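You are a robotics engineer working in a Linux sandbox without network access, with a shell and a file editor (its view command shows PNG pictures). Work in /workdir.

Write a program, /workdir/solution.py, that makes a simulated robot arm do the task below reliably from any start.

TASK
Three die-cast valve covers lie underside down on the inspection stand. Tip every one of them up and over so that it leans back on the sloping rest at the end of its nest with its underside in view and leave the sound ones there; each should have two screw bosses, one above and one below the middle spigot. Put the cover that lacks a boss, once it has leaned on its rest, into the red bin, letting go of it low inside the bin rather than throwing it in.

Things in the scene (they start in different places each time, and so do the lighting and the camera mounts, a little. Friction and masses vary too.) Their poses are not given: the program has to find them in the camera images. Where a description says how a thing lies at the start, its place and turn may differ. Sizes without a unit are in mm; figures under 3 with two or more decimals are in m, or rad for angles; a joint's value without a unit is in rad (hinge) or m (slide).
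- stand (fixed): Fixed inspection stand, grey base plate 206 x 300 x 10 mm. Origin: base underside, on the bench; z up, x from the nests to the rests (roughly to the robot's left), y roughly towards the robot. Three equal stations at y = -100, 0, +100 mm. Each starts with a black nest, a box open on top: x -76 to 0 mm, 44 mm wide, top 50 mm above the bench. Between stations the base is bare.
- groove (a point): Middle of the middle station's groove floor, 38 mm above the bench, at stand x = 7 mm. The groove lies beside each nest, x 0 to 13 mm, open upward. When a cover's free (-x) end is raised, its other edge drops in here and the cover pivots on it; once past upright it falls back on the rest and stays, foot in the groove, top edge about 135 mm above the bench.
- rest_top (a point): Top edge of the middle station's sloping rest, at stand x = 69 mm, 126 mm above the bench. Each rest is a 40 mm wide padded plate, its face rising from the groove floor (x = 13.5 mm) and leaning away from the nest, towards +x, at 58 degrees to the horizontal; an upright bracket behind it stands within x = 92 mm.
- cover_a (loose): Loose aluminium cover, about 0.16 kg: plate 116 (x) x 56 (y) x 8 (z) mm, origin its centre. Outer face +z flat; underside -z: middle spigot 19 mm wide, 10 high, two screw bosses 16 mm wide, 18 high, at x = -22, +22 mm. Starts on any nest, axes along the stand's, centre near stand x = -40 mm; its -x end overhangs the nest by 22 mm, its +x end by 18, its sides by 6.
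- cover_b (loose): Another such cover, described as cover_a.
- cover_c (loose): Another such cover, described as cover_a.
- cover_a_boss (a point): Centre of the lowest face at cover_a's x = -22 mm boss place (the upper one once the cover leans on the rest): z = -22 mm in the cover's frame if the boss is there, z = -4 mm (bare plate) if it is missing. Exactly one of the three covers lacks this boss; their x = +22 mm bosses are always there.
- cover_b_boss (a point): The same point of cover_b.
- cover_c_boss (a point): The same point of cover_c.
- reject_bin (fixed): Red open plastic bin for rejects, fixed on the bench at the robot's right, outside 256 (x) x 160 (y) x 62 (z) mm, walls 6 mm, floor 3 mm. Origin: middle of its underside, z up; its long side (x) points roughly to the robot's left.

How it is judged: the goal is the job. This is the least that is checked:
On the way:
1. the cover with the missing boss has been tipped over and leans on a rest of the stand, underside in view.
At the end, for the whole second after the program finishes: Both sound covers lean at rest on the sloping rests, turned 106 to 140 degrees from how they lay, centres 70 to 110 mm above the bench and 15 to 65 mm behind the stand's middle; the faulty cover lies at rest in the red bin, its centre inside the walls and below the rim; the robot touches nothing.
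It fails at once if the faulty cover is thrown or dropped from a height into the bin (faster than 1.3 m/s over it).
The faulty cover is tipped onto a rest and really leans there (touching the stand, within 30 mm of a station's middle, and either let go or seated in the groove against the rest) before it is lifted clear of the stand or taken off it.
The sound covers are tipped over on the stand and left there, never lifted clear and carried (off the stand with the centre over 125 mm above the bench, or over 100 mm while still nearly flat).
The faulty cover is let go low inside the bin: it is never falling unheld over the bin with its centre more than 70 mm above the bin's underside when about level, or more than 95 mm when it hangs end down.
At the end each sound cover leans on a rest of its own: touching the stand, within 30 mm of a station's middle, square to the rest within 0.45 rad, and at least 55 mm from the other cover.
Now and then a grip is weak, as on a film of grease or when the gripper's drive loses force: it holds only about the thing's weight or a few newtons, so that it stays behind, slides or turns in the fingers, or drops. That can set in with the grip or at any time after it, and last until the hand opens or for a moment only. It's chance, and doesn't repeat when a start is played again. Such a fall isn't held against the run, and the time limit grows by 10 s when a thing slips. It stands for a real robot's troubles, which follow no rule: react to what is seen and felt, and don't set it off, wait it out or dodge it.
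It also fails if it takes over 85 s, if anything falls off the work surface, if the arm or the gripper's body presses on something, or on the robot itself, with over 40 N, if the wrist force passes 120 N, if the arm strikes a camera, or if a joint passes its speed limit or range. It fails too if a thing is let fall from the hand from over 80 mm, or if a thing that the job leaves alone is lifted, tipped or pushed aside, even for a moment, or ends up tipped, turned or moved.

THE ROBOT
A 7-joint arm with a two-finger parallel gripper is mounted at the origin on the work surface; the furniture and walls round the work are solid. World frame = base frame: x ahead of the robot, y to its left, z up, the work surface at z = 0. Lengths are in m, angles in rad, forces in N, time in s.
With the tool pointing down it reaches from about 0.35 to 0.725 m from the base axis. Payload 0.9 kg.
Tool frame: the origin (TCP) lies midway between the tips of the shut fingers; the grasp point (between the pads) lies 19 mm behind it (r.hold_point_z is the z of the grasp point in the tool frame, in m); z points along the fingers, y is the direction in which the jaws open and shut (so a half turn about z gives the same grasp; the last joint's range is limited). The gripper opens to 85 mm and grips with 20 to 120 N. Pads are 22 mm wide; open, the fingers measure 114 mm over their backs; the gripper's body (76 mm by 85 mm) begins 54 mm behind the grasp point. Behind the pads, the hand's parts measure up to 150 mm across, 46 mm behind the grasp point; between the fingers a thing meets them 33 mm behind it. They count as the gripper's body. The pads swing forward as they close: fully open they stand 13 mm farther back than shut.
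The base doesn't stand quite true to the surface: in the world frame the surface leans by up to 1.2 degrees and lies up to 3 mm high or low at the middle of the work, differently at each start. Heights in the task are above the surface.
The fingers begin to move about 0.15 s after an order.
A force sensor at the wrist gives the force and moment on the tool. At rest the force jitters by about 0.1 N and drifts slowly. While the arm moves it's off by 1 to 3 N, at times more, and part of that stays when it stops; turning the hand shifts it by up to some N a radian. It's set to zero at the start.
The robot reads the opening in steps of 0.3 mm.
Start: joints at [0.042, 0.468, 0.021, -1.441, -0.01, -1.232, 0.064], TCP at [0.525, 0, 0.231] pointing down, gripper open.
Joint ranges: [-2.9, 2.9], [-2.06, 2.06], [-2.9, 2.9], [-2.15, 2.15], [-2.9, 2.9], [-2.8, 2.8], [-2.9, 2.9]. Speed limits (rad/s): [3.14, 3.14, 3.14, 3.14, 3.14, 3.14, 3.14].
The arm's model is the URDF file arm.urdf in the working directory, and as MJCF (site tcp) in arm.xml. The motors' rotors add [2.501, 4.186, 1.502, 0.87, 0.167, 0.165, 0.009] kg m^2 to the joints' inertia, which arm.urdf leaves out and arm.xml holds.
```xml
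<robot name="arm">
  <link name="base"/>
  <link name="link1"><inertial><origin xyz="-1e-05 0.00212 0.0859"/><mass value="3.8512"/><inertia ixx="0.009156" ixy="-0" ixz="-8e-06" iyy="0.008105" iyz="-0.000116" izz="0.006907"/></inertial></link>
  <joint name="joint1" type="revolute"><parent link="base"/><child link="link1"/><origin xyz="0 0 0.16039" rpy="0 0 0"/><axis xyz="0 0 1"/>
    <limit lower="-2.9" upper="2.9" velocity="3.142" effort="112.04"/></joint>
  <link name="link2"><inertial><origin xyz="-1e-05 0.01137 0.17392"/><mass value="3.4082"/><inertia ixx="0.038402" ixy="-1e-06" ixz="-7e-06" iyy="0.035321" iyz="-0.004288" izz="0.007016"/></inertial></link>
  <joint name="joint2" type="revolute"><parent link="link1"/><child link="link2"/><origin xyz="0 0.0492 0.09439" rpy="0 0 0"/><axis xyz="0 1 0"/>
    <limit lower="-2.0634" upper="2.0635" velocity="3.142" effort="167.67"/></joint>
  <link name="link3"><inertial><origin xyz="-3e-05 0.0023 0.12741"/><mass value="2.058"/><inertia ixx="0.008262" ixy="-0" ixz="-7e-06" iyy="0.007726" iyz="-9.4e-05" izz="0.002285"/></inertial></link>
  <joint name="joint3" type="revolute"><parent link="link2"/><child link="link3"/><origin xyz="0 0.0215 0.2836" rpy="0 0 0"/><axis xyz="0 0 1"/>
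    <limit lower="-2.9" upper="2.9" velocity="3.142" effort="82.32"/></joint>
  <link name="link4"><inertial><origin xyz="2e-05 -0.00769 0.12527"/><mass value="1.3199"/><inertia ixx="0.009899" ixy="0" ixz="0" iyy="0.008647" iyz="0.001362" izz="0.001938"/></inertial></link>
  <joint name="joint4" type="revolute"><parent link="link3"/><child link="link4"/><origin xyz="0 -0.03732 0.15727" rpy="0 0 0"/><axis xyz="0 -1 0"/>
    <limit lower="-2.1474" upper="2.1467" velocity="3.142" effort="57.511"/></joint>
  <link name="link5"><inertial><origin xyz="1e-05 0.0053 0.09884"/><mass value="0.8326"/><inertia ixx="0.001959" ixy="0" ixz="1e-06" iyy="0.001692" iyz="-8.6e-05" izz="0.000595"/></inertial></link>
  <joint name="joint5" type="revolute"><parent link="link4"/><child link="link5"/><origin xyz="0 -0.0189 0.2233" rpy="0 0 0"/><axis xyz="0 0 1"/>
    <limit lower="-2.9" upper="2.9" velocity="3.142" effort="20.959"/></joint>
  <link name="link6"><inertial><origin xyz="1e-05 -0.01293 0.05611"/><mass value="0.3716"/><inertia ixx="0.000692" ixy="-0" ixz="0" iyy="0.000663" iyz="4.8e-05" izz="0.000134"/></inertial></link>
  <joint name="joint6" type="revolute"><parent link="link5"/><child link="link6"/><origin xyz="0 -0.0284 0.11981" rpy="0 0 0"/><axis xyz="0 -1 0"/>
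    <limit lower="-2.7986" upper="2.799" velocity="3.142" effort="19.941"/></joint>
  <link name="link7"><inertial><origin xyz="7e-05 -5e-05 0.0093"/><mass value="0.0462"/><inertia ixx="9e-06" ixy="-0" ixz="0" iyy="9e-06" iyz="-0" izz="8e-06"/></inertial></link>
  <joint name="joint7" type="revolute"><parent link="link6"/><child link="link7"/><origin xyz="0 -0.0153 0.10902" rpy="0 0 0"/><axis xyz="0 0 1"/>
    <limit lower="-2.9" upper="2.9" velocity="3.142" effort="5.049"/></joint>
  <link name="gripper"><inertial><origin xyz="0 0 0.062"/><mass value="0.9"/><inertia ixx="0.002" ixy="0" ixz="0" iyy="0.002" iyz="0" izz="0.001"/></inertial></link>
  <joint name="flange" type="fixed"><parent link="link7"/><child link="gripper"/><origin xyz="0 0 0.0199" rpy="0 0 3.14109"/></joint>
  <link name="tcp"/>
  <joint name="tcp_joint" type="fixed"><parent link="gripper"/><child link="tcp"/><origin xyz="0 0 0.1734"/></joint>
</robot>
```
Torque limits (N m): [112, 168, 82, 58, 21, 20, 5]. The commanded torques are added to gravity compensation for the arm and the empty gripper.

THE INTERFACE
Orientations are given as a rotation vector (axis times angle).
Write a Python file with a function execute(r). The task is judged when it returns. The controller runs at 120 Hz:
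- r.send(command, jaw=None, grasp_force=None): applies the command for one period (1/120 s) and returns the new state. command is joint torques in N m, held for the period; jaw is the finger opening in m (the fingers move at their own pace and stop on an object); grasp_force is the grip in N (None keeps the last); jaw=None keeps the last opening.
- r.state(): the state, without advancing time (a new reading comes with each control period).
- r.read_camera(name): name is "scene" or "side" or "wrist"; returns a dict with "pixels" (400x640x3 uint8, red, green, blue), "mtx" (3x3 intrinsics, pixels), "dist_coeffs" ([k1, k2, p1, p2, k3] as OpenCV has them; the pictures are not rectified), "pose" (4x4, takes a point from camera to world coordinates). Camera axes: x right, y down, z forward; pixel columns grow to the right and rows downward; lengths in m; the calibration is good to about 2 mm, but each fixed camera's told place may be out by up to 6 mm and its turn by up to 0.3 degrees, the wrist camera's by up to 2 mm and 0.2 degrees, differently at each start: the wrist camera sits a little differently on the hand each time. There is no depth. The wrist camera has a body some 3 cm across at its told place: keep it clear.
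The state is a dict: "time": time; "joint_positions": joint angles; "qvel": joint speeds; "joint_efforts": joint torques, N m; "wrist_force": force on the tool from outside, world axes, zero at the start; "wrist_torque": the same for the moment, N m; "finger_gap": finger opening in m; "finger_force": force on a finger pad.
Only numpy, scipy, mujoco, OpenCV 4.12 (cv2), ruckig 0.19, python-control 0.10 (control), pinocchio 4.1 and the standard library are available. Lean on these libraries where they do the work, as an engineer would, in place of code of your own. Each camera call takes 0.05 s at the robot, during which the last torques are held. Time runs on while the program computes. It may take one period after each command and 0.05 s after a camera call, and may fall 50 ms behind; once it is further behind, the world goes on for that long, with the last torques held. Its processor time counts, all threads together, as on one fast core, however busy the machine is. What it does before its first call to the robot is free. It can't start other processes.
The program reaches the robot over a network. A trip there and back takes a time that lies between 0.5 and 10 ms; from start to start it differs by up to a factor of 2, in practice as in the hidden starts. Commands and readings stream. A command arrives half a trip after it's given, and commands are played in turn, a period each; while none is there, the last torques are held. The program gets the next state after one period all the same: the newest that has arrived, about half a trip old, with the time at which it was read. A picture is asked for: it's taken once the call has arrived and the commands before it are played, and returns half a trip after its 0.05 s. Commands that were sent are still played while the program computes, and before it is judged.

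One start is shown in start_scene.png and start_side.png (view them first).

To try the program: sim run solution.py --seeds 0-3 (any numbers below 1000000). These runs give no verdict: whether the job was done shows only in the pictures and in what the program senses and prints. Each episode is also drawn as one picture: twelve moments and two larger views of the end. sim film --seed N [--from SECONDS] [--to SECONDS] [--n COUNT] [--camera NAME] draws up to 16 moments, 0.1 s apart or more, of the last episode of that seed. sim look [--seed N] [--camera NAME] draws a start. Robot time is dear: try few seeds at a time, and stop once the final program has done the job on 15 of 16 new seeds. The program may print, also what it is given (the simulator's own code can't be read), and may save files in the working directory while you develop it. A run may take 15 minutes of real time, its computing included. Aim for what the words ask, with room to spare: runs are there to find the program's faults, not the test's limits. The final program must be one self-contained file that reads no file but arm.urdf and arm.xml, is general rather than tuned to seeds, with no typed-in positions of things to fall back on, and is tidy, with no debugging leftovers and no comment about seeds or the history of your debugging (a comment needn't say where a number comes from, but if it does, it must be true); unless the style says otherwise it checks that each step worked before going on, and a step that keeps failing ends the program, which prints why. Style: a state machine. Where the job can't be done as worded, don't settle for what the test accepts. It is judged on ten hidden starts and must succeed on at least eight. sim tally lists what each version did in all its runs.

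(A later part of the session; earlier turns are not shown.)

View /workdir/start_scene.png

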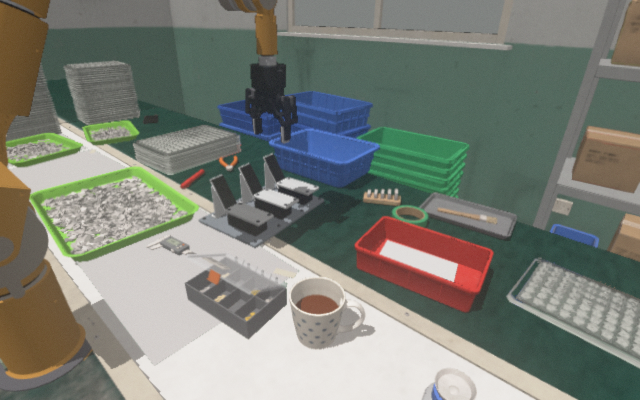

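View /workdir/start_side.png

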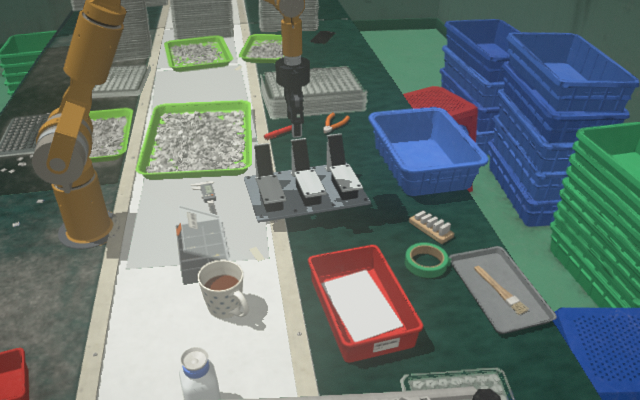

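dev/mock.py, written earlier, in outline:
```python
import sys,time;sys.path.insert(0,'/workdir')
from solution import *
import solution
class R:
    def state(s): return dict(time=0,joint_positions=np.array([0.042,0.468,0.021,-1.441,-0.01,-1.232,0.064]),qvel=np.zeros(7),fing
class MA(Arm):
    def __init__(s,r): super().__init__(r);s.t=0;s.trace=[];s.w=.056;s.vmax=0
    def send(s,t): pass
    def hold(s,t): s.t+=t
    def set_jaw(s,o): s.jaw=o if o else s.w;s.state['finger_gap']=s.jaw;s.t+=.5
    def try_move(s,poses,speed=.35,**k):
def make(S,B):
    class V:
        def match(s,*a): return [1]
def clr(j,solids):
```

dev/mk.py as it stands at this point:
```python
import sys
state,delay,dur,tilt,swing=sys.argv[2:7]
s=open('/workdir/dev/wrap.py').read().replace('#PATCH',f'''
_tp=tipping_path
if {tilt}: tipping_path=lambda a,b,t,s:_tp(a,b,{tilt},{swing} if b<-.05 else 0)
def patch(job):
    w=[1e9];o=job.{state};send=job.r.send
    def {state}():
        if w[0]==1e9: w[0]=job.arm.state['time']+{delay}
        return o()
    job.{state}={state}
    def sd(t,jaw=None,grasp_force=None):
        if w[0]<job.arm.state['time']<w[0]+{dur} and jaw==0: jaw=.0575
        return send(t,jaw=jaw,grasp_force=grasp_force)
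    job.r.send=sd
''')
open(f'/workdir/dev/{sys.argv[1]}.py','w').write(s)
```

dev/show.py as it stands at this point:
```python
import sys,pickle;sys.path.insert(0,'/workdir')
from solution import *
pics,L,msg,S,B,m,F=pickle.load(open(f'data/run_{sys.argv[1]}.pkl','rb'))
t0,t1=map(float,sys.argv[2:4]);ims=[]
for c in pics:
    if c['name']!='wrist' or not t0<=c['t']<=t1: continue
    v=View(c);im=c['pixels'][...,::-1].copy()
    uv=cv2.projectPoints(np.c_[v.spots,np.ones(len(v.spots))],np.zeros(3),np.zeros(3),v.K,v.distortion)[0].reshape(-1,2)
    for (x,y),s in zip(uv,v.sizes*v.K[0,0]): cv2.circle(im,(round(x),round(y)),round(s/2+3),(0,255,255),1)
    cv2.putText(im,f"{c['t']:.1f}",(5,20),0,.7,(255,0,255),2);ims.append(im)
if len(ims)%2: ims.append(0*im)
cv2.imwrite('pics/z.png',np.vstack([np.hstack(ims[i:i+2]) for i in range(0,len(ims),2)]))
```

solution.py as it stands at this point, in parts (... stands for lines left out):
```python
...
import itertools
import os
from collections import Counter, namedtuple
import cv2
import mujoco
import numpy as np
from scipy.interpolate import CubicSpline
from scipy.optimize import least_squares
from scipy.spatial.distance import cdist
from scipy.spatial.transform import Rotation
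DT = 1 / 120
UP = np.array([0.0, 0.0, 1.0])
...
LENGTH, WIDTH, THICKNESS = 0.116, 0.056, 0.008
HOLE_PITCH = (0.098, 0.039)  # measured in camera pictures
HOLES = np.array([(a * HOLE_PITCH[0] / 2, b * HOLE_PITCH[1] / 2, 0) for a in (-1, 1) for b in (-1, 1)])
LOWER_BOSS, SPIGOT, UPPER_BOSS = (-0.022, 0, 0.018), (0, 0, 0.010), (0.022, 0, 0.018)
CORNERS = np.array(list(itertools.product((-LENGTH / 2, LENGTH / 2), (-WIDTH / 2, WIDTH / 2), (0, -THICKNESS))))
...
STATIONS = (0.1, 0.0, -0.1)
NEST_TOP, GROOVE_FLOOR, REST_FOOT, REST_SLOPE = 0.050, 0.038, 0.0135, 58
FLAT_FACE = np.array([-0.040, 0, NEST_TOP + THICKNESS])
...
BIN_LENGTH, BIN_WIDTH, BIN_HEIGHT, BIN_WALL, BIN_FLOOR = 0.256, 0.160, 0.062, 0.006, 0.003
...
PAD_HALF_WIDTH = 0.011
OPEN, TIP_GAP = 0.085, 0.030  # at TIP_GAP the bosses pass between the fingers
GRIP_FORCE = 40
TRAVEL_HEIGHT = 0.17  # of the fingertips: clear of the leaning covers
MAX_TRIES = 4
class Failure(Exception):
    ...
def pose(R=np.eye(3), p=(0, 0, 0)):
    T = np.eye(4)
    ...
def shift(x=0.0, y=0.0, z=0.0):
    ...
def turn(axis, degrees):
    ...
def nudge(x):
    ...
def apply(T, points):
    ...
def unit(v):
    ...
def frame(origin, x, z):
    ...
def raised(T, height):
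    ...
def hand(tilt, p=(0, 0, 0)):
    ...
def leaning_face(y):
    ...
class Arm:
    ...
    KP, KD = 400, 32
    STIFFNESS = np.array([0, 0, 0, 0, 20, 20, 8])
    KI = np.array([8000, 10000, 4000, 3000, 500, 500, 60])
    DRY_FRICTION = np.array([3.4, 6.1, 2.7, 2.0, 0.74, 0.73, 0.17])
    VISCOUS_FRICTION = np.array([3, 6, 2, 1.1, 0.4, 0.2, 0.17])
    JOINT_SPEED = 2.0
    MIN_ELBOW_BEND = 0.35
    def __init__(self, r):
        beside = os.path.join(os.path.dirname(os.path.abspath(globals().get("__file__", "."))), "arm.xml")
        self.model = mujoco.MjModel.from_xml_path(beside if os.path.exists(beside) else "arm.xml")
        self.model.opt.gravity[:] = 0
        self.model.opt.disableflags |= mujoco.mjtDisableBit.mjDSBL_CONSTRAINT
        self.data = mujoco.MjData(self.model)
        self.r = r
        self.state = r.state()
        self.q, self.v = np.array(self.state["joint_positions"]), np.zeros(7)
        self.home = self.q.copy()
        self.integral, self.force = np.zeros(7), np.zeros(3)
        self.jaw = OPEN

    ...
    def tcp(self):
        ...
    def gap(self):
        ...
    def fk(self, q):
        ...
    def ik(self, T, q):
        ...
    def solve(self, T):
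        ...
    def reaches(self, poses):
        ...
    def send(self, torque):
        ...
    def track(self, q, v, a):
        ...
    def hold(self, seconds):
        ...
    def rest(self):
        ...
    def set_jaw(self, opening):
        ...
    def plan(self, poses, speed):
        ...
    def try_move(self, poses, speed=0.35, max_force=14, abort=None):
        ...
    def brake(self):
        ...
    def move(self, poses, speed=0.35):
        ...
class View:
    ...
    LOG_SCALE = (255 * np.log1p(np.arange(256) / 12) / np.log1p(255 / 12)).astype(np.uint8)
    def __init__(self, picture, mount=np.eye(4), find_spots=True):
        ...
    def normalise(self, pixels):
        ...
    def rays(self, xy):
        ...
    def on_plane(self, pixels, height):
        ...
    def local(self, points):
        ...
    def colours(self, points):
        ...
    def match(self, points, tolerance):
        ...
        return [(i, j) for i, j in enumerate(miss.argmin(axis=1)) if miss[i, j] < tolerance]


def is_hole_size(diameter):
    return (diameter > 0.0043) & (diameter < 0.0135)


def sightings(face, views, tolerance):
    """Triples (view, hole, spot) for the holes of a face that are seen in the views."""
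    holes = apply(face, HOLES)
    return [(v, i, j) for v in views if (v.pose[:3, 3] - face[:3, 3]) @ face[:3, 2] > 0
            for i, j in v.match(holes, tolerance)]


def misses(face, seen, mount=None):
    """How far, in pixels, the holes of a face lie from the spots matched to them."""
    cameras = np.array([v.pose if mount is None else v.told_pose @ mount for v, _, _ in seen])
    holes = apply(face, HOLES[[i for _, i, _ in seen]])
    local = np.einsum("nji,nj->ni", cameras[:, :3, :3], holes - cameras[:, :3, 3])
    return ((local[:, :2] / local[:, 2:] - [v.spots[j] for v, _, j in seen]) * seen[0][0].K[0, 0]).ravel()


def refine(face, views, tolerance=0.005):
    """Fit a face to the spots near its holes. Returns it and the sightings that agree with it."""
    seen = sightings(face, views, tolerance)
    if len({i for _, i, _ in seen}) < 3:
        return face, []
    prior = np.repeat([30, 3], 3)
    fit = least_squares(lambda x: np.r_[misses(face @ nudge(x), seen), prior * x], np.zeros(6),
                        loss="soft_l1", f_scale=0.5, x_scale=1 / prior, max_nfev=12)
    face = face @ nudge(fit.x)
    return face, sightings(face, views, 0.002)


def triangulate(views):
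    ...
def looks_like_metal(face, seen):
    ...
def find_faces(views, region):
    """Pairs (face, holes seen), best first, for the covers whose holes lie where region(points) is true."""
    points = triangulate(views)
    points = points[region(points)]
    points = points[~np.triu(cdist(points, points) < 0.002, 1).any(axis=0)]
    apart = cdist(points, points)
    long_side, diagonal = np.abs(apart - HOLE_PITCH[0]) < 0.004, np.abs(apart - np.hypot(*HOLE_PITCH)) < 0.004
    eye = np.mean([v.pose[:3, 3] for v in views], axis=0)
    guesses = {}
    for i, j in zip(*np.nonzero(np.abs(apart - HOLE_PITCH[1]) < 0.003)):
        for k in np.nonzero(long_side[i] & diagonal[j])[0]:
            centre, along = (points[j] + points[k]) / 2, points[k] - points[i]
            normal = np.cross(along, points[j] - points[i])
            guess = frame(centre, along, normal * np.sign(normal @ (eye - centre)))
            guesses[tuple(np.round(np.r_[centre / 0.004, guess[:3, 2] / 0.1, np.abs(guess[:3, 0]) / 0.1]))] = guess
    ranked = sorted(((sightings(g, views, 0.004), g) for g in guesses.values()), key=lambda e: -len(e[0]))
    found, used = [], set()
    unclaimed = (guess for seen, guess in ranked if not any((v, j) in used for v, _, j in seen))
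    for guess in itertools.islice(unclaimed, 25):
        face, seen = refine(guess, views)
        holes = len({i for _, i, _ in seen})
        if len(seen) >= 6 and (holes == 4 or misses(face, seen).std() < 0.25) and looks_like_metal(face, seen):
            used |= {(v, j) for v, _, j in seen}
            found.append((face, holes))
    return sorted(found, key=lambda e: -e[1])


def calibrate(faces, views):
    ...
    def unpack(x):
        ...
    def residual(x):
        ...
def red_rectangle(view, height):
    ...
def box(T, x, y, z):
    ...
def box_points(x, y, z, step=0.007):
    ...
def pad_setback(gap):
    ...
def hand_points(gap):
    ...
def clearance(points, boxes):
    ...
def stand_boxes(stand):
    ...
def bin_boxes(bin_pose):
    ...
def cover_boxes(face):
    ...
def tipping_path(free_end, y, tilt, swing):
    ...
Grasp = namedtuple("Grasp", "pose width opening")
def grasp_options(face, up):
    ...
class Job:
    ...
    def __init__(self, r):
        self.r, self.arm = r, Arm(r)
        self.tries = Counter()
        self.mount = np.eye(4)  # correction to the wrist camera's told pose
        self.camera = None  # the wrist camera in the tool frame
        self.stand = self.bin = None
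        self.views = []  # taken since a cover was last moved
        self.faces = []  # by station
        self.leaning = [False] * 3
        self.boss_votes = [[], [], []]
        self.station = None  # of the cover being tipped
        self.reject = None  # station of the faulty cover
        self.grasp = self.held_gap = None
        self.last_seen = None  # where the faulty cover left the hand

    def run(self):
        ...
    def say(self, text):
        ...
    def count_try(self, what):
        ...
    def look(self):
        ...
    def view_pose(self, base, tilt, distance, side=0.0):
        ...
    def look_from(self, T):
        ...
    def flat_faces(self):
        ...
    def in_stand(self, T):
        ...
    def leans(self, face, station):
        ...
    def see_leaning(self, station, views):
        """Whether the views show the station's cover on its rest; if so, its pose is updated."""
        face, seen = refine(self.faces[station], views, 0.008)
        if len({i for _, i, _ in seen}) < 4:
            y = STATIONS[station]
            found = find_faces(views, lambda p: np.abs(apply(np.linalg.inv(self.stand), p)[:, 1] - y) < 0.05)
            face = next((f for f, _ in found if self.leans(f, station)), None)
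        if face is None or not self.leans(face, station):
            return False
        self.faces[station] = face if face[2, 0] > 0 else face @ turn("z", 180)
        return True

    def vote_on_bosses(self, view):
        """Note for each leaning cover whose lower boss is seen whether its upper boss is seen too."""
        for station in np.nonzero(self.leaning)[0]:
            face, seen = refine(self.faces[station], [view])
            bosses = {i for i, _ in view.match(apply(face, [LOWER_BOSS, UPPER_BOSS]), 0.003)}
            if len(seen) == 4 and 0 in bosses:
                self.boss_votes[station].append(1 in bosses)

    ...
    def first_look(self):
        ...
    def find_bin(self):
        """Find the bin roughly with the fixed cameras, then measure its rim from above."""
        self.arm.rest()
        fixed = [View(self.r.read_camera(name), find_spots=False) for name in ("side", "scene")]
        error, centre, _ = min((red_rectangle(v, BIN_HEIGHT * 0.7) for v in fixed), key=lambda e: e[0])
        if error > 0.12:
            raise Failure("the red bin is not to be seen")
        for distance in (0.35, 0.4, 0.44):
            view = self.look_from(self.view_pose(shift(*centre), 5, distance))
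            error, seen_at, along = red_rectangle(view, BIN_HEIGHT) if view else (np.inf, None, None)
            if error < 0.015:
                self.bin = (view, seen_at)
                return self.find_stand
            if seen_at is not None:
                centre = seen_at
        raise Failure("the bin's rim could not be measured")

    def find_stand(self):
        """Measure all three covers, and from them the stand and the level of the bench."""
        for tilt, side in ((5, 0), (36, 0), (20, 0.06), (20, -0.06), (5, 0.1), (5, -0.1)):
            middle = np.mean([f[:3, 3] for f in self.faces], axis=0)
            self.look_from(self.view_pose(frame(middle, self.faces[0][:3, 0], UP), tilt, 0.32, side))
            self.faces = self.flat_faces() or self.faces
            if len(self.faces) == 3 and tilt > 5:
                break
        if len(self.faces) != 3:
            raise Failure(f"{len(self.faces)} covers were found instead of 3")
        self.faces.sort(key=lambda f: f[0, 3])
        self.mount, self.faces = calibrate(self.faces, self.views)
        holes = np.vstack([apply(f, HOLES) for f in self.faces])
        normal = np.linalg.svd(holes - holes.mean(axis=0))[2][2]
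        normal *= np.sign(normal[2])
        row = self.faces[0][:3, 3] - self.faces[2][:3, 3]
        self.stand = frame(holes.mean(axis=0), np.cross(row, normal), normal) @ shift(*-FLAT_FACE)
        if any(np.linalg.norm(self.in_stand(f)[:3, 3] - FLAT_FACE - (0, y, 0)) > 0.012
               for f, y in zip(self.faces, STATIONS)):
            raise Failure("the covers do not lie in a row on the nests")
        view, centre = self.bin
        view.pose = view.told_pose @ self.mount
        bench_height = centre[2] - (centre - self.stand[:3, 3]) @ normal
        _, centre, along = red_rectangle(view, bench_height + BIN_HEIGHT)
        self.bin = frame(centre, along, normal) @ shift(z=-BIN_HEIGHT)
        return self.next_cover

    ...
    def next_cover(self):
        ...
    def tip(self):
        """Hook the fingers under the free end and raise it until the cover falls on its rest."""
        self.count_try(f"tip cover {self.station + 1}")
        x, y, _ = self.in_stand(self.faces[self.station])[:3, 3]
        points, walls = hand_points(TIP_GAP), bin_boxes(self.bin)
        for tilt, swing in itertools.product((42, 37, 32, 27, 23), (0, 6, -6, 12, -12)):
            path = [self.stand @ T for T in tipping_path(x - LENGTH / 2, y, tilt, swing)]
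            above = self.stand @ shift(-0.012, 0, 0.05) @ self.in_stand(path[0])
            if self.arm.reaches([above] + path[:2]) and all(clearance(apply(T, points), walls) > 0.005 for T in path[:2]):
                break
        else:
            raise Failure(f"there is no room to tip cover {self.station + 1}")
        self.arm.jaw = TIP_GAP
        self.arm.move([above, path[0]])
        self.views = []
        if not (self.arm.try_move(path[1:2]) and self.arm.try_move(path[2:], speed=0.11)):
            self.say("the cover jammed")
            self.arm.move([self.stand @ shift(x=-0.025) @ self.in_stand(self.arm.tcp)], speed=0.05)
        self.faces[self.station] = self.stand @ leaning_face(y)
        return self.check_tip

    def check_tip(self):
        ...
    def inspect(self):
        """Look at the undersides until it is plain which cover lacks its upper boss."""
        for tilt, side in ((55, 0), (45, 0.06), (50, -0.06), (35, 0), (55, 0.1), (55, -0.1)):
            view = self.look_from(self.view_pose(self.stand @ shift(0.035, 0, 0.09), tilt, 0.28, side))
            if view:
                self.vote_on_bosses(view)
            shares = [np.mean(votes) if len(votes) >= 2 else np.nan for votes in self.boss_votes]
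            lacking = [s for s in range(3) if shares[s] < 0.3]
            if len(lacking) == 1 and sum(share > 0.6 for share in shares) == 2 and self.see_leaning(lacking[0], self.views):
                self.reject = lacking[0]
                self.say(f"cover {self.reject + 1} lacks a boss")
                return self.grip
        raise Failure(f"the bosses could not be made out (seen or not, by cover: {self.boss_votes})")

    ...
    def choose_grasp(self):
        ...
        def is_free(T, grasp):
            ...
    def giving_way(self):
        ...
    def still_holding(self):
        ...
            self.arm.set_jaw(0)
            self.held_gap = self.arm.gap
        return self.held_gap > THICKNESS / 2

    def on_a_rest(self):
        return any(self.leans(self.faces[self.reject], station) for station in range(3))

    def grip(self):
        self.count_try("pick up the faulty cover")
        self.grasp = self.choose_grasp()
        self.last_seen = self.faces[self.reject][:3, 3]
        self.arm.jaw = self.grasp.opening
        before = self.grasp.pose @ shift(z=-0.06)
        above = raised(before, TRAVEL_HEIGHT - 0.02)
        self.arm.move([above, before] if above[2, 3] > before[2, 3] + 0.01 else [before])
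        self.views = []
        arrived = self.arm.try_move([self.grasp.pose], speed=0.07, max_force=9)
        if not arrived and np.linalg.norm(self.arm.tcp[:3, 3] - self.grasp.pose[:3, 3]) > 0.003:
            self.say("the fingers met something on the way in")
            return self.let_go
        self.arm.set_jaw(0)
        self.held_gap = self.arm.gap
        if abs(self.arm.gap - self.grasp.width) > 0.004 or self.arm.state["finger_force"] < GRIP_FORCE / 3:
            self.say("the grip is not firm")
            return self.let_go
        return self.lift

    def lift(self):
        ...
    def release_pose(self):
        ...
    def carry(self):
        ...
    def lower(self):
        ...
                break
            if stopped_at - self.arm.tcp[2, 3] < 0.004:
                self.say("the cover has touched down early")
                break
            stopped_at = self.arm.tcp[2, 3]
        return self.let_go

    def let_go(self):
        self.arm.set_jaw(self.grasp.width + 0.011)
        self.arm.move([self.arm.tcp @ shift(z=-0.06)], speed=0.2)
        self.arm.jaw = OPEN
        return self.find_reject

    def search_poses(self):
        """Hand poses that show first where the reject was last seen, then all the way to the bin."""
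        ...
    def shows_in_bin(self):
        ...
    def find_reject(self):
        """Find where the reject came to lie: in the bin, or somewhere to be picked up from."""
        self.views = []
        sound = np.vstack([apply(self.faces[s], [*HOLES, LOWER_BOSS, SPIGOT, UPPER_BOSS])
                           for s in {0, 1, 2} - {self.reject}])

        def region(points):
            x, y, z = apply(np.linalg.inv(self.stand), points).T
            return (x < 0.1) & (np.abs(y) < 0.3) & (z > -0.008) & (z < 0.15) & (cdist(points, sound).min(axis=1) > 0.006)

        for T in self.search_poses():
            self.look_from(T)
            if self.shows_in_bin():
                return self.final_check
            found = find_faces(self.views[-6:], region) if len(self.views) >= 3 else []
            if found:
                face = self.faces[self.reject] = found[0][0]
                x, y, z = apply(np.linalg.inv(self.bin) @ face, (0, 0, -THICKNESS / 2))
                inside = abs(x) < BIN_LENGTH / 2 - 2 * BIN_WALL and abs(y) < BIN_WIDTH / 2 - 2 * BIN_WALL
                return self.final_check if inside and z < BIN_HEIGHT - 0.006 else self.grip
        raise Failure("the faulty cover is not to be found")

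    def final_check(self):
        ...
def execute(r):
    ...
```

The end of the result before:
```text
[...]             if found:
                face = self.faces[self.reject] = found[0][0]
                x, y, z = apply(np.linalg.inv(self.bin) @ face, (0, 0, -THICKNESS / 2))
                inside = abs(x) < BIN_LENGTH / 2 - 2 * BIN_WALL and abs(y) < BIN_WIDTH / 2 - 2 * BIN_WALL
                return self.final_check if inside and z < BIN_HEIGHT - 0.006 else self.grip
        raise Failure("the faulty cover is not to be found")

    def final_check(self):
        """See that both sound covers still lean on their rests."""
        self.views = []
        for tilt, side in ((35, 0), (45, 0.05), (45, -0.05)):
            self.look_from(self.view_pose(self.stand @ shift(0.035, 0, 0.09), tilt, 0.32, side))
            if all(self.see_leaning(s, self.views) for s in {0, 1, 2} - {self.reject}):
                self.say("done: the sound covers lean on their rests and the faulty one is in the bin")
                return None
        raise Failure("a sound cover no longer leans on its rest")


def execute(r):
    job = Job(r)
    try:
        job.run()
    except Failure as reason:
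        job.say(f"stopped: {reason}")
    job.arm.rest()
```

```bash
cd /workdir; python3 - <<'E'
s=open('solution.py').read()
def rep(a,b):
    global s
    assert s.count(a)==1,a
    s=s.replace(a,b)
rep("import os\n","")
rep('''        beside = os.path.join(os.path.dirname(os.path.abspath(globals().get("__file__", "."))), "arm.xml")
        self.model = mujoco.MjModel.from_xml_path(beside if os.path.exists(beside) else "arm.xml")
''','''        self.model = mujoco.MjModel.from_xml_path("arm.xml")
''')
rep("        self.stand = self.bin = None\n","        self.stand = self.bin = None\n        self.bin_sight = None  # the view from above the bin, and the rim's centre in it\n")
rep("self.bin = (view, seen_at)","self.bin_sight = (view, seen_at)")
rep("view, centre = self.bin\n","view, centre = self.bin_sight\n")
rep("error, seen_at, along = red","error, seen_at, _ = red")
rep('''            if self.arm.reaches([above] + path[:2]) and all(clearance(apply(T, points), walls) > 0.005 for T in path[:2]):
''','''            clear_of_bin = all(clearance(apply(T, points), walls) > 0.005 for T in path[:2])
            if clear_of_bin and self.arm.reaches([above] + path[:2]):
''')
rep('''            if len(lacking) == 1 and sum(share > 0.6 for share in shares) == 2 and self.see_leaning(lacking[0], self.views):
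''','''            sound = [s for s in range(3) if shares[s] > 0.6]
            if len(lacking) == 1 and len(sound) == 2 and self.see_leaning(lacking[0], self.views):
''')
rep('''            return (x < 0.1) & (np.abs(y) < 0.3) & (z > -0.008) & (z < 0.15) & (cdist(points, sound).min(axis=1) > 0.006)
''','''            on_the_way = (x < 0.1) & (np.abs(y) < 0.3) & (z > -0.008) & (z < 0.15)
            return on_the_way & (cdist(points, sound).min(axis=1) > 0.006)
''')
rep('''    def grip(self):
''','''    def grip(self):
        """Close the fingers on the reject and feel that they hold it."""
''')
rep('''    def let_go(self):
''','''    def let_go(self):
        """Open just enough to free the cover and back away."""
''')
open('solution.py','w').write(s)
E
sim run solution.py --seeds 100-107 > /tmp/r1; grep -v "first_look\|find_bin\|find_stand\|next_cover\|check_tip\|drawn" /tmp/r1 | tr -s ' ' | tr '\n' '|' | sed 's/|seed/\nseed/g'; grep drawn /tmp/r1
```

```text
seed 100: ran (31.23 s)| peaks (forces smoothed over 0.04 s; joint_speed as a share of its limit): {'wrist_N': 8.69, 'joint_speed': 0.49}| printed:| 4.7 s tip| 8.9 s tip| 13.3 s tip| 17.5 s inspect| 18.5 s cover 1 lacks a boss| 18.5 s grip| 20.7 s lift| 21.4 s carry| 23.6 s lower| 24.7 s let_go| 25.8 s find_reject| 28.2 s final_check| 29.8 s done: the sound covers lean on their rests and the faulty one is in the bin
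seed 101: ran (32.17 s, 0.09 s of it while the program computed)| peaks (forces smoothed over 0.04 s; joint_speed as a share of its limit): {'wrist_N': 6.92, 'joint_speed': 0.58}| printed:| 4.8 s tip| 9.2 s tip| 13.5 s tip| 17.8 s inspect| 18.8 s cover 2 lacks a boss| 18.8 s grip| 20.9 s lift| 21.6 s carry| 23.7 s lower| 24.8 s let_go| 25.9 s find_reject| 28.6 s final_check| 30.7 s done: the sound covers lean on their rests and the faulty one is in the bin
seed 102: ran (32.28 s)| peaks (forces smoothed over 0.04 s; joint_speed as a share of its limit): {'wrist_N': 6.59, 'joint_speed': 0.49}| printed:| 4.8 s tip| 9.1 s tip| 13.4 s tip| 17.7 s inspect| 18.6 s cover 3 lacks a boss| 18.6 s grip| 20.9 s lift| 21.5 s carry| 23.8 s lower| 25.0 s let_go| 26.0 s find_reject| 28.5 s final_check| 30.8 s done: the sound covers lean on their rests and the faulty one is in the bin
seed 103: ran (31.89 s)| peaks (forces smoothed over 0.04 s; joint_speed as a share of its limit): {'wrist_N': 7.64, 'joint_speed': 0.58}| printed:| 4.9 s tip| 9.2 s tip| 13.5 s tip| 17.8 s inspect| 18.7 s cover 2 lacks a boss| 18.7 s grip| 20.9 s lift| 21.6 s carry| 23.7 s lower| 24.8 s let_go| 25.9 s find_reject| 28.4 s final_check| 30.4 s done: the sound covers lean on their rests and the faulty one is in the bin
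seed 104: ran (31.12 s)| peaks (forces smoothed over 0.04 s; joint_speed as a share of its limit): {'wrist_N': 6.32, 'joint_speed': 0.49}| printed:| 4.6 s tip| 8.9 s tip| 13.2 s tip| 17.5 s inspect| 18.4 s cover 3 lacks a boss| 18.4 s grip| 20.7 s lift| 21.4 s carry| 23.5 s lower| 24.7 s let_go| 25.7 s find_reject| 28.2 s final_check| 29.7 s done: the sound covers lean on their rests and the faulty one is in the bin
seed 105: ran (32.99 s, 0.07 s of it while the program computed)| peaks (forces smoothed over 0.04 s; joint_speed as a share of its limit): {'wrist_N': 8.33, 'joint_speed': 0.53}| printed:| 4.9 s tip| 9.2 s tip| 13.5 s tip| 17.8 s inspect| 18.7 s cover 1 lacks a boss| 18.7 s grip| 21.0 s lift| 21.6 s carry| 24.2 s lower| 25.3 s let_go| 26.4 s find_reject| 28.9 s final_check| 31.5 s done: the sound covers lean on their rests and the faulty one is in the bin
seed 106: ran (33.67 s)| peaks (forces smoothed over 0.04 s; joint_speed as a share of its limit): {'wrist_N': 5.98, 'joint_speed': 0.59}| printed:| 4.7 s tip| 9.0 s tip| 13.3 s tip| 17.7 s inspect| 21.3 s cover 3 lacks a boss| 21.3 s grip| 23.6 s lift| 24.3 s carry| 26.2 s lower| 27.4 s let_go| 28.4 s find_reject| 31.0 s final_check| 32.2 s done: the sound covers lean on their rests and the faulty one is in the bin
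seed 107: ran (31.77 s)| peaks (forces smoothed over 0.04 s; joint_speed as a share of its limit): {'wrist_N': 9.46, 'joint_speed': 0.58}| printed:| 4.8 s tip| 9.0 s tip| 13.3 s tip| 17.7 s inspect| 18.6 s cover 2 lacks a boss| 18.6 s grip| 20.8 s lift| 21.5 s carry| 23.6 s lower| 24.8 s let_go| 25.9 s find_reject| 28.4 s final_check| 30.3 s done: the sound covers lean on their rests and the faulty one is in the bin|8 run|seed 100 drawn, picture: /workdir/pics/film_36_100.png
seed 101 drawn, picture: /workdir/pics/film_36_101.png
seed 102 drawn, picture: /workdir/pics/film_36_102.png
seed 103 drawn, picture: /workdir/pics/film_36_103.png
seed 104 drawn, picture: /workdir/pics/film_36_104.png
seed 105 drawn, picture: /workdir/pics/film_36_105.png
seed 106 drawn, picture: /workdir/pics/film_36_106.png
seed 107 drawn, picture: /workdir/pics/film_36_107.png
```

```bash
cd /workdir; cat > dev/ends.py <<'E'
import sys,cv2,numpy as np
ims=[]
for f in sys.argv[1:]:
    im=cv2.imread(f)[675:];im=np.hstack([im[40:380,60:520],im[110:450,800:1100]]);cv2.putText(im,f.split('_')[-1][:-4],(5,25),0,.8,(255,0,255),2);ims.append(im)
cv2.imwrite('pics/z.png',np.vstack([np.hstack(ims[i:i+2]) for i in range(0,len(ims),2)]))
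E
python3 dev/ends.py pics/film_36_10?.png; sim film --seed 106 --from 17.6 --to 21.3 --n 5 --camera wrist;  cp pics/$(ls -t pics|head -1) pics/a.png
```

View /workdir/pics/z.png

View /workdir/pics/a.png

```text
picture: /workdir/pics/part_3_106.png
```

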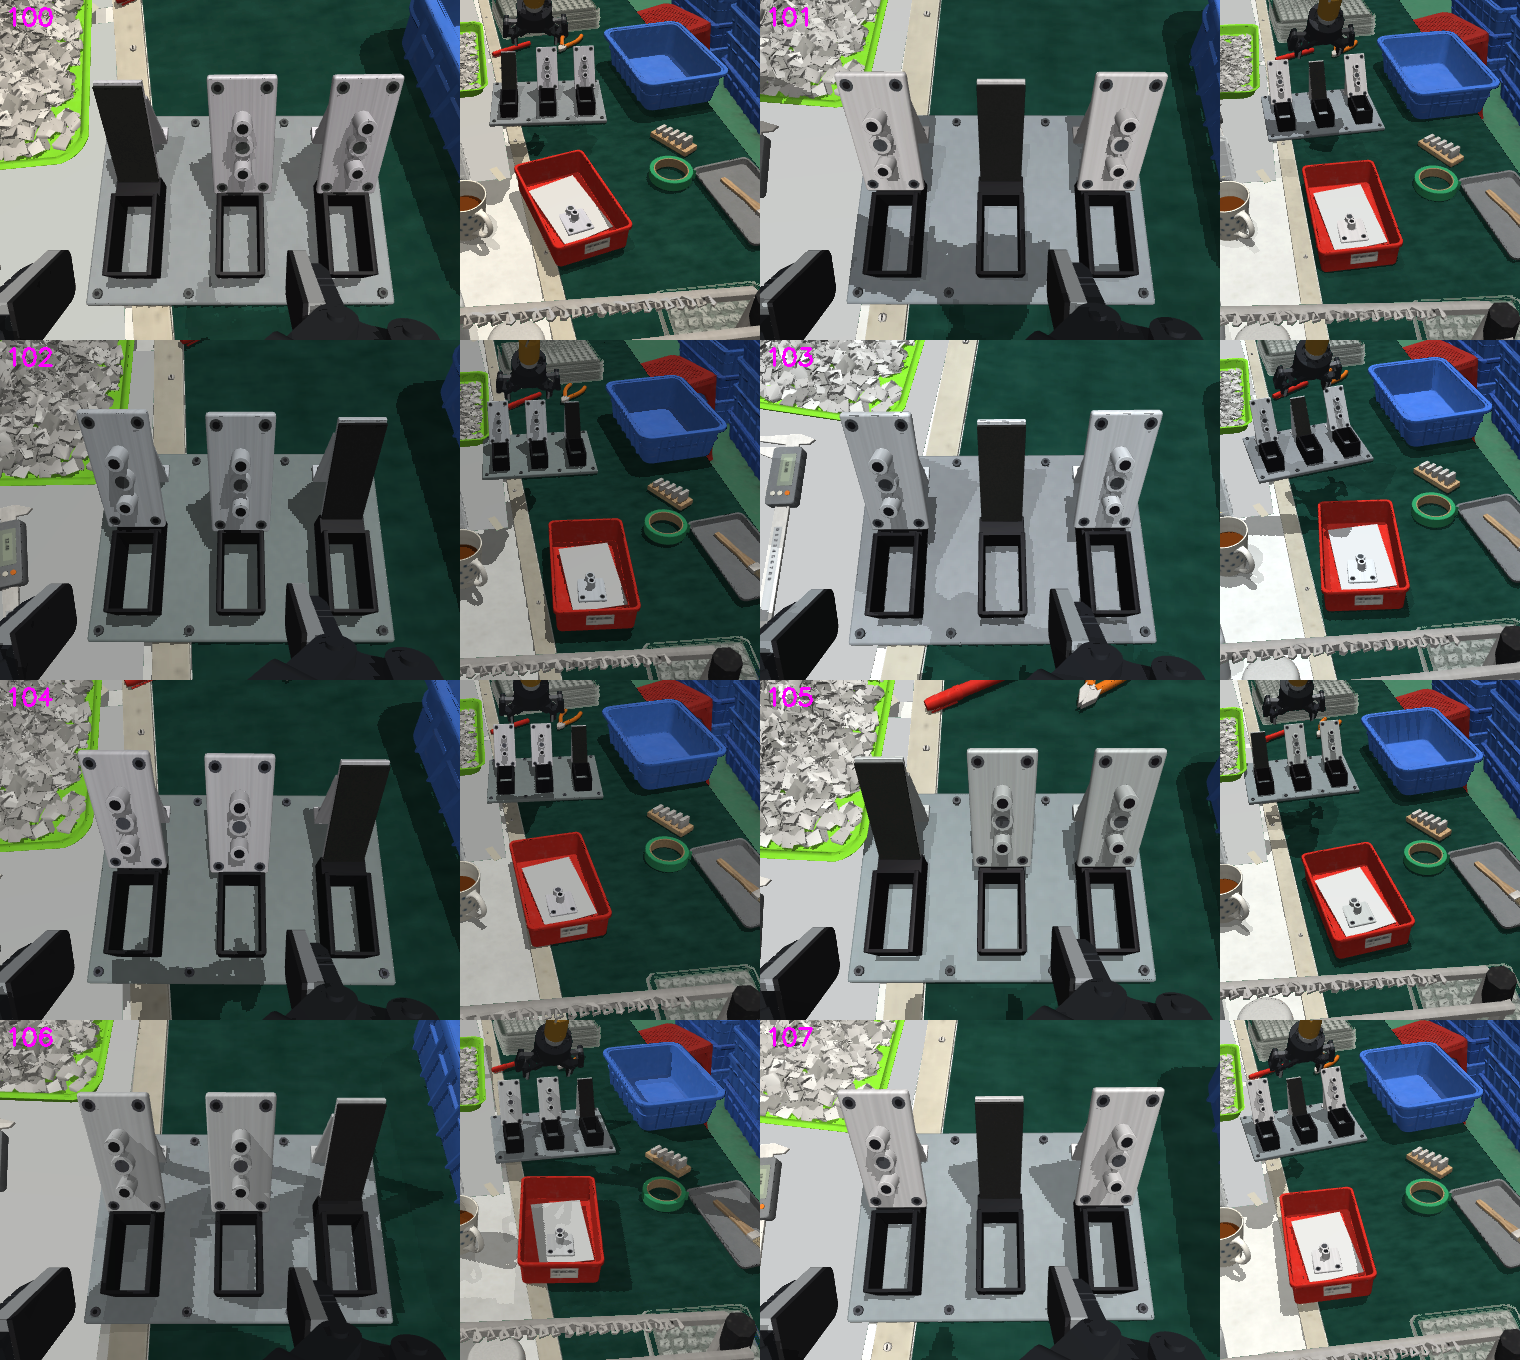

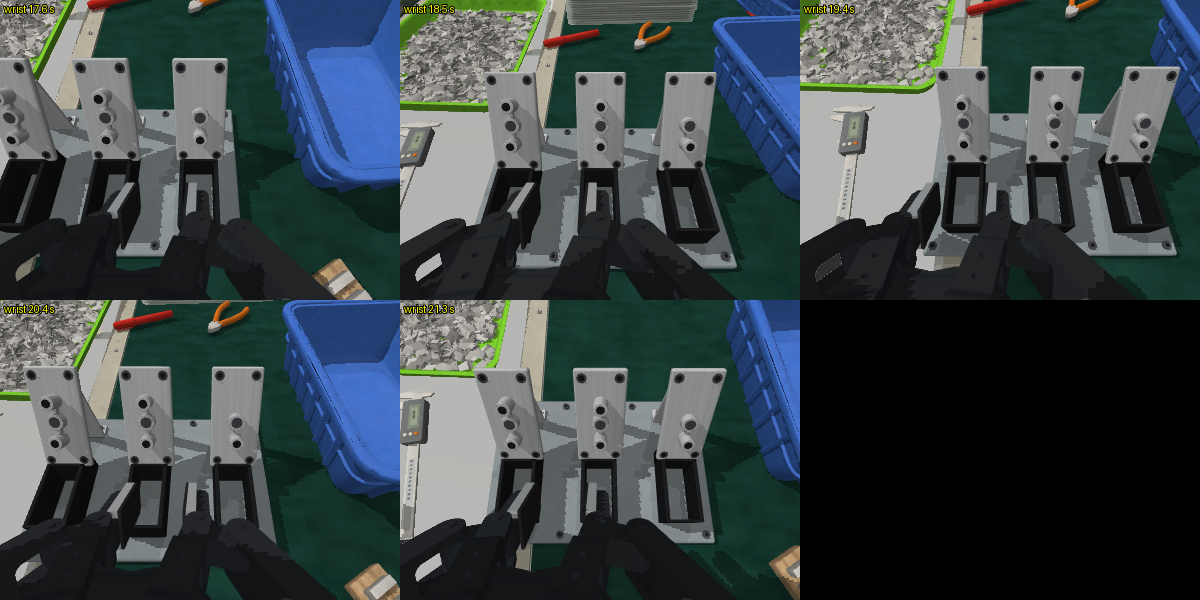

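```bash
cd /workdir; python3 - <<'E'
s=open('solution.py').read()
def rep(a,b):
    global s
    assert s.count(a)==1,a
    s=s.replace(a,b)
rep("CORNERS = ","MARKS = np.array([*HOLES, SPIGOT, LOWER_BOSS])  # the dark spots that every underside has\nCORNERS = ")
rep('''def sightings(face, views, tolerance):
    """Triples (view, hole, spot) for the holes of a face that are seen in the views."""
    holes = apply(face, HOLES)
    return [(v, i, j) for v in views if (v.pose[:3, 3] - face[:3, 3]) @ face[:3, 2] > 0
            for i, j in v.match(holes, tolerance)]
''','''def sightings(face, views, tolerance, underside=False):
    """Triples (view, mark, spot) for the marks seen: the holes, and the bores of a known underside."""
    marks = apply(face, MARKS if underside else HOLES)
    return [(v, i, j) for v in views if (v.pose[:3, 3] - face[:3, 3]) @ face[:3, 2] > 0
            for i, j in v.match(marks, tolerance)]


def marks_seen(seen):
    return len({i for _, i, _ in seen})
''')
rep("the holes of a face lie from the spots","the marks of a face lie from the spots")
rep("    holes = apply(face, HOLES[[i for _, i, _ in seen]])\n","    marks = apply(face, MARKS[[i for _, i, _ in seen]])\n")
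rep("holes - cameras[:, :3, 3]","marks - cameras[:, :3, 3]")
rep('''def refine(face, views, tolerance=0.005):
    """Fit a face to the spots near its holes. Returns it and the sightings that agree with it."""
    seen = sightings(face, views, tolerance)
    if len({i for _, i, _ in seen}) < 3:''','''def refine(face, views, tolerance=0.005, underside=False):
    """Fit a face to the spots near its marks. Returns it and the sightings that agree with it."""
    seen = sightings(face, views, tolerance, underside)
    if marks_seen(seen) < 3:''')
rep("sightings(face, views, 0.002)","sightings(face, views, 0.002, underside)")
rep("holes = len({i for _, i, _ in seen})","holes = marks_seen(seen)")
rep('''views, 0.008)
        if len({i for _, i, _ in seen}) < 4:''','''views, 0.008, underside=True)
        if marks_seen(seen) < 4:''')
rep("refine(self.faces[station], [view])","refine(self.faces[station], [view], underside=True)")
rep("if len(seen) == 4 and 0 in bosses","if marks_seen(seen) >= 4 and 0 in bosses")
rep("[*HOLES, LOWER_BOSS, SPIGOT, UPPER_BOSS])\n                           for s in","[*MARKS, UPPER_BOSS]) for s in")
rep('''                return self.final_check
            found =''','''                return self.final_check
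            if len(self.views) >= 2 and self.on_a_rest() and self.see_leaning(self.reject, self.views):
                return self.grip
            found =''')
open('solution.py','w').write(s)
E
cat > dev/off7.py <<'E'
from mock import *
import pickle,glob
bad=0;n=0;worst=0
for fn in sorted(glob.glob('data/run_5*.pkl')):
    pics,L,msg,S,B,m,F=pickle.load(open(fn,'rb'))
    ts=[float(x.split()[0]) for x in msg if 'lacks' in x]
    if not ts: continue
    rej=int([x for x in msg if 'lacks' in x][0].split()[2])-1
    W=[View(c,m) for c in pics if 7<c['t']<ts[0]+.2]
    for drop in (False,True):
        j=make(S,B);j.faces=[S@leaning_face(y) for y in STATIONS];ok=[]
        if drop:
            for v in W:
                for f in truth:
                    ix=[k for i,k in v.match(apply(f,HOLES[:2]),.003)];v.sizes[ix]=0
        for k,v in enumerate(W):
            if k<3: ok.append(j.see_leaning(k,[v]));j.leaning[k]=True
            j.vote_on_bosses(v)
        ok+=[j.see_leaning(k,W[2:]) for k in range(3)]
        if not drop: truth=list(j.faces)
        print(fn[9:-4],drop,rej,all(ok),[''.join('01'[b] for b in v) for v in j.boss_votes],round(max(np.linalg.norm(a[:3,3]-b[:3,3]) for a,b in zip(truth,j.faces))*1e3,2),
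          'flat seen as leaning:',[make_ for make_ in [ (lambda jj:(setattr(jj,'faces',[S@leaning_face(y) for y in STATIONS]),jj.see_leaning(1,W[:1]))[1])(make(S,B))]])
E
python3 dev/off7.py; awk 'length>120' solution.py
```

```text
545_95 False 0 True ['0000', '111', '11'] 0.0 flat seen as leaning: [False]
545_95 True 0 True ['0000', '111', '11'] 0.06 flat seen as leaning: [False]
550_153 False 2 True ['1111', '111', '00'] 0.0 flat seen as leaning: [False]
550_153 True 2 True ['1111', '111', '00'] 0.03 flat seen as leaning: [False]
550_69 False 2 True ['1111', '111', '00'] 0.0 flat seen as leaning: [False]
550_69 True 2 True ['1111', '111', '00'] 0.07 flat seen as leaning: [False]
554_158 False 2 True ['111111', '11111', '0000'] 0.0 flat seen as leaning: [False]
554_158 True 2 True ['111111', '11111', '0000'] 0.06 flat seen as leaning: [False]
561_153 False 2 True ['1111', '111', '00'] 0.0 flat seen as leaning: [False]
561_153 True 2 True ['1111', '111', '00'] 0.06 flat seen as leaning: [False]
562_75 False 2 True ['1111', '111', '00'] 0.0 flat seen as leaning: [False]
562_75 True 2 True ['1111', '111', '00'] 0.07 flat seen as leaning: [False]
565_147 False 1 True ['1111', '000', '11'] 0.0 flat seen as leaning: [False]
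565_147 True 1 True ['1111', '000', '11'] 0.1 flat seen as leaning: [False]
565_66 False 0 True ['0000', '111', '11'] 0.0 flat seen as leaning: [False]
565_66 True 0 True ['0000', '111', '11'] 0.06 flat seen as leaning: [False]
567_136 False 0 True ['0000', '111', '11'] 0.0 flat seen as leaning: [False]
567_136 True 0 True ['0000', '111', '11'] 0.07 flat seen as leaning: [False]
571_134 False 0 True ['0000', '111', '11'] 0.0 flat seen as leaning: [False]
571_134 True 0 True ['0000', '111', '11'] 0.09 flat seen as leaning: [False]
573_141 False 1 True ['1111', '000', '11'] 0.0 flat seen as leaning: [False]
573_141 True 1 True ['1111', '000', '11'] 0.1 flat seen as leaning: [False]
573_77 False 2 True ['1111', '111', '00'] 0.0 flat seen as leaning: [False]
573_77 True 2 True ['1111', '111', '00'] 0.14 flat seen as leaning: [False]
574_67 False 1 True ['1111', '000', '11'] 0.0 flat seen as leaning: [False]
574_67 True 1 True ['1111', '000', '11'] 0.1 flat seen as leaning: [False]
578_57 False 2 True ['1111', '111', '00'] 0.0 flat seen as leaning: [False]
578_57 True 2 True ['1111', '111', '00'] 0.16 flat seen as leaning: [False]
578_97 False 2 True ['1111', '111', '00'] 0.0 flat seen as leaning: [False]
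578_97 True 2 True ['1111', '111', '00'] 0.04 flat seen as leaning: [False]
```

```bash
cd /workdir; python3 dev/mk.py ta lift 0.1 1.5 0 0; python3 dev/mk.py tb carry 0.1 0.06 0 0; python3 dev/mk.py tc carry 0.55 0.25 0 0
sim run dev/ta.py --seeds 106; sim run dev/tb.py --seeds 16; sim run dev/tc.py --seeds 14;  sim film --seed 16 --from 21.2 --to 27 --n 12 --camera wrist;  cp pics/$(ls -t pics|head -1) pics/a.png
```

View /workdir/pics/a.png

```text
seed 106: ran (37.54 s, 0.11 s of it while the program computed)
  peaks (forces smoothed over 0.04 s; joint_speed as a share of its limit): {'wrist_N': 6.09, 'joint_speed': 0.59}
  printed:
    2.5 find_stand | 4.7 tip | 9.1 tip | 13.4 tip | 17.8 inspect | 18.7 cover 3 lacks a boss | 18.7 grip | 21.0 lift | 21.7 the cover slipped | 22.4 let_go | 23.4 find_reject | 25.3 grip | 27.5 lift | 28.1 carry | 30.1 lower | 31.3 let_go | 32.3 find_reject | 34.8 final_check | 36.1 done: the sound covers lean on their rests and the faulty one is in the bin
    581_36 yaw 89.3 bin [-0.37   0.041 -0.   ] [[True, True, True, True], [True, True, True], [False, False]]
    reject [ 0.576 -0.001  0.817 -0.817  0.002  0.576  0.033 -0.1    0.09 ] lean [array([-3.728,  0.059,  3.183]), array([-3.724, -0.164,  3.312])]
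seed 106 drawn, picture: /workdir/pics/film_37_106.png
1 run
seed 16: ran (84.0 s, 1.12 s of it while the program computed)
  peaks (forces smoothed over 0.04 s; joint_speed as a share of its limit): {'wrist_N': 16.4, 'joint_speed': 0.62}
  printed:
    2.5 find_stand | 4.7 tip | 9.1 tip | 13.4 tip | 17.7 inspect | 18.6 cover 3 lacks a boss | 18.6 grip | 21.0 lift | 21.7 carry | 23.7 the cover slipped out | 23.7 let_go | 25.1 find_reject | 29.4 grip | 38.2 the grip is not firm | 38.2 let_go | 39.2 find_reject | 70.7 grip | 73.9 lift | 74.6 carry | 76.6 lower | 77.8 let_go | 78.8 find_reject | 80.6 final_check | 82.5 done: the sound covers lean on their rests and the faulty one is in the bin
    563_85 yaw 86.6 bin [-0.428  0.017  0.   ] [[True, True, True, True], [True, True, True], [False, False]]
    reject [ 0.249 -0.233 -0.94   0.682 -0.647  0.34  -0.312 -0.062  0.057] lean [array([-3.591, -1.185,  2.222]), array([-2.742,  1.725,  2.197])]
seed 16 drawn, picture: /workdir/pics/film_38_16.png
1 run
seed 14: ran (39.71 s, 0.24 s of it while the program computed)
  peaks (forces smoothed over 0.04 s; joint_speed as a share of its limit): {'wrist_N': 8.44, 'joint_speed': 0.6}
  printed:
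    2.4 find_stand | 4.9 tip | 9.3 tip | 13.6 tip | 18.1 inspect | 19.0 cover 3 lacks a boss | 19.0 grip | 21.3 lift | 22.0 carry | 23.5 the cover slipped out | 23.5 let_go | 24.9 find_reject | 27.6 grip | 29.9 lift | 30.6 carry | 32.3 lower | 33.5 let_go | 34.5 find_reject | 37.0 final_check | 38.2 done: the sound covers lean on their rests and the faulty one is in the bin
    573_77 yaw 96.9 bin [-0.379  0.005 -0.   ] [[True, True, True, True], [True, True, True], [False, False]]
    reject [-0.999  0.036  0.002  0.002 -0.014  1.    -0.19  -0.073  0.009] lean [array([-4.048,  0.288,  2.22 ]), array([-3.588,  0.215,  2.89 ])]
seed 14 drawn, picture: /workdir/pics/film_39_14.png
1 run
picture: /workdir/pics/part_4_16.png
```

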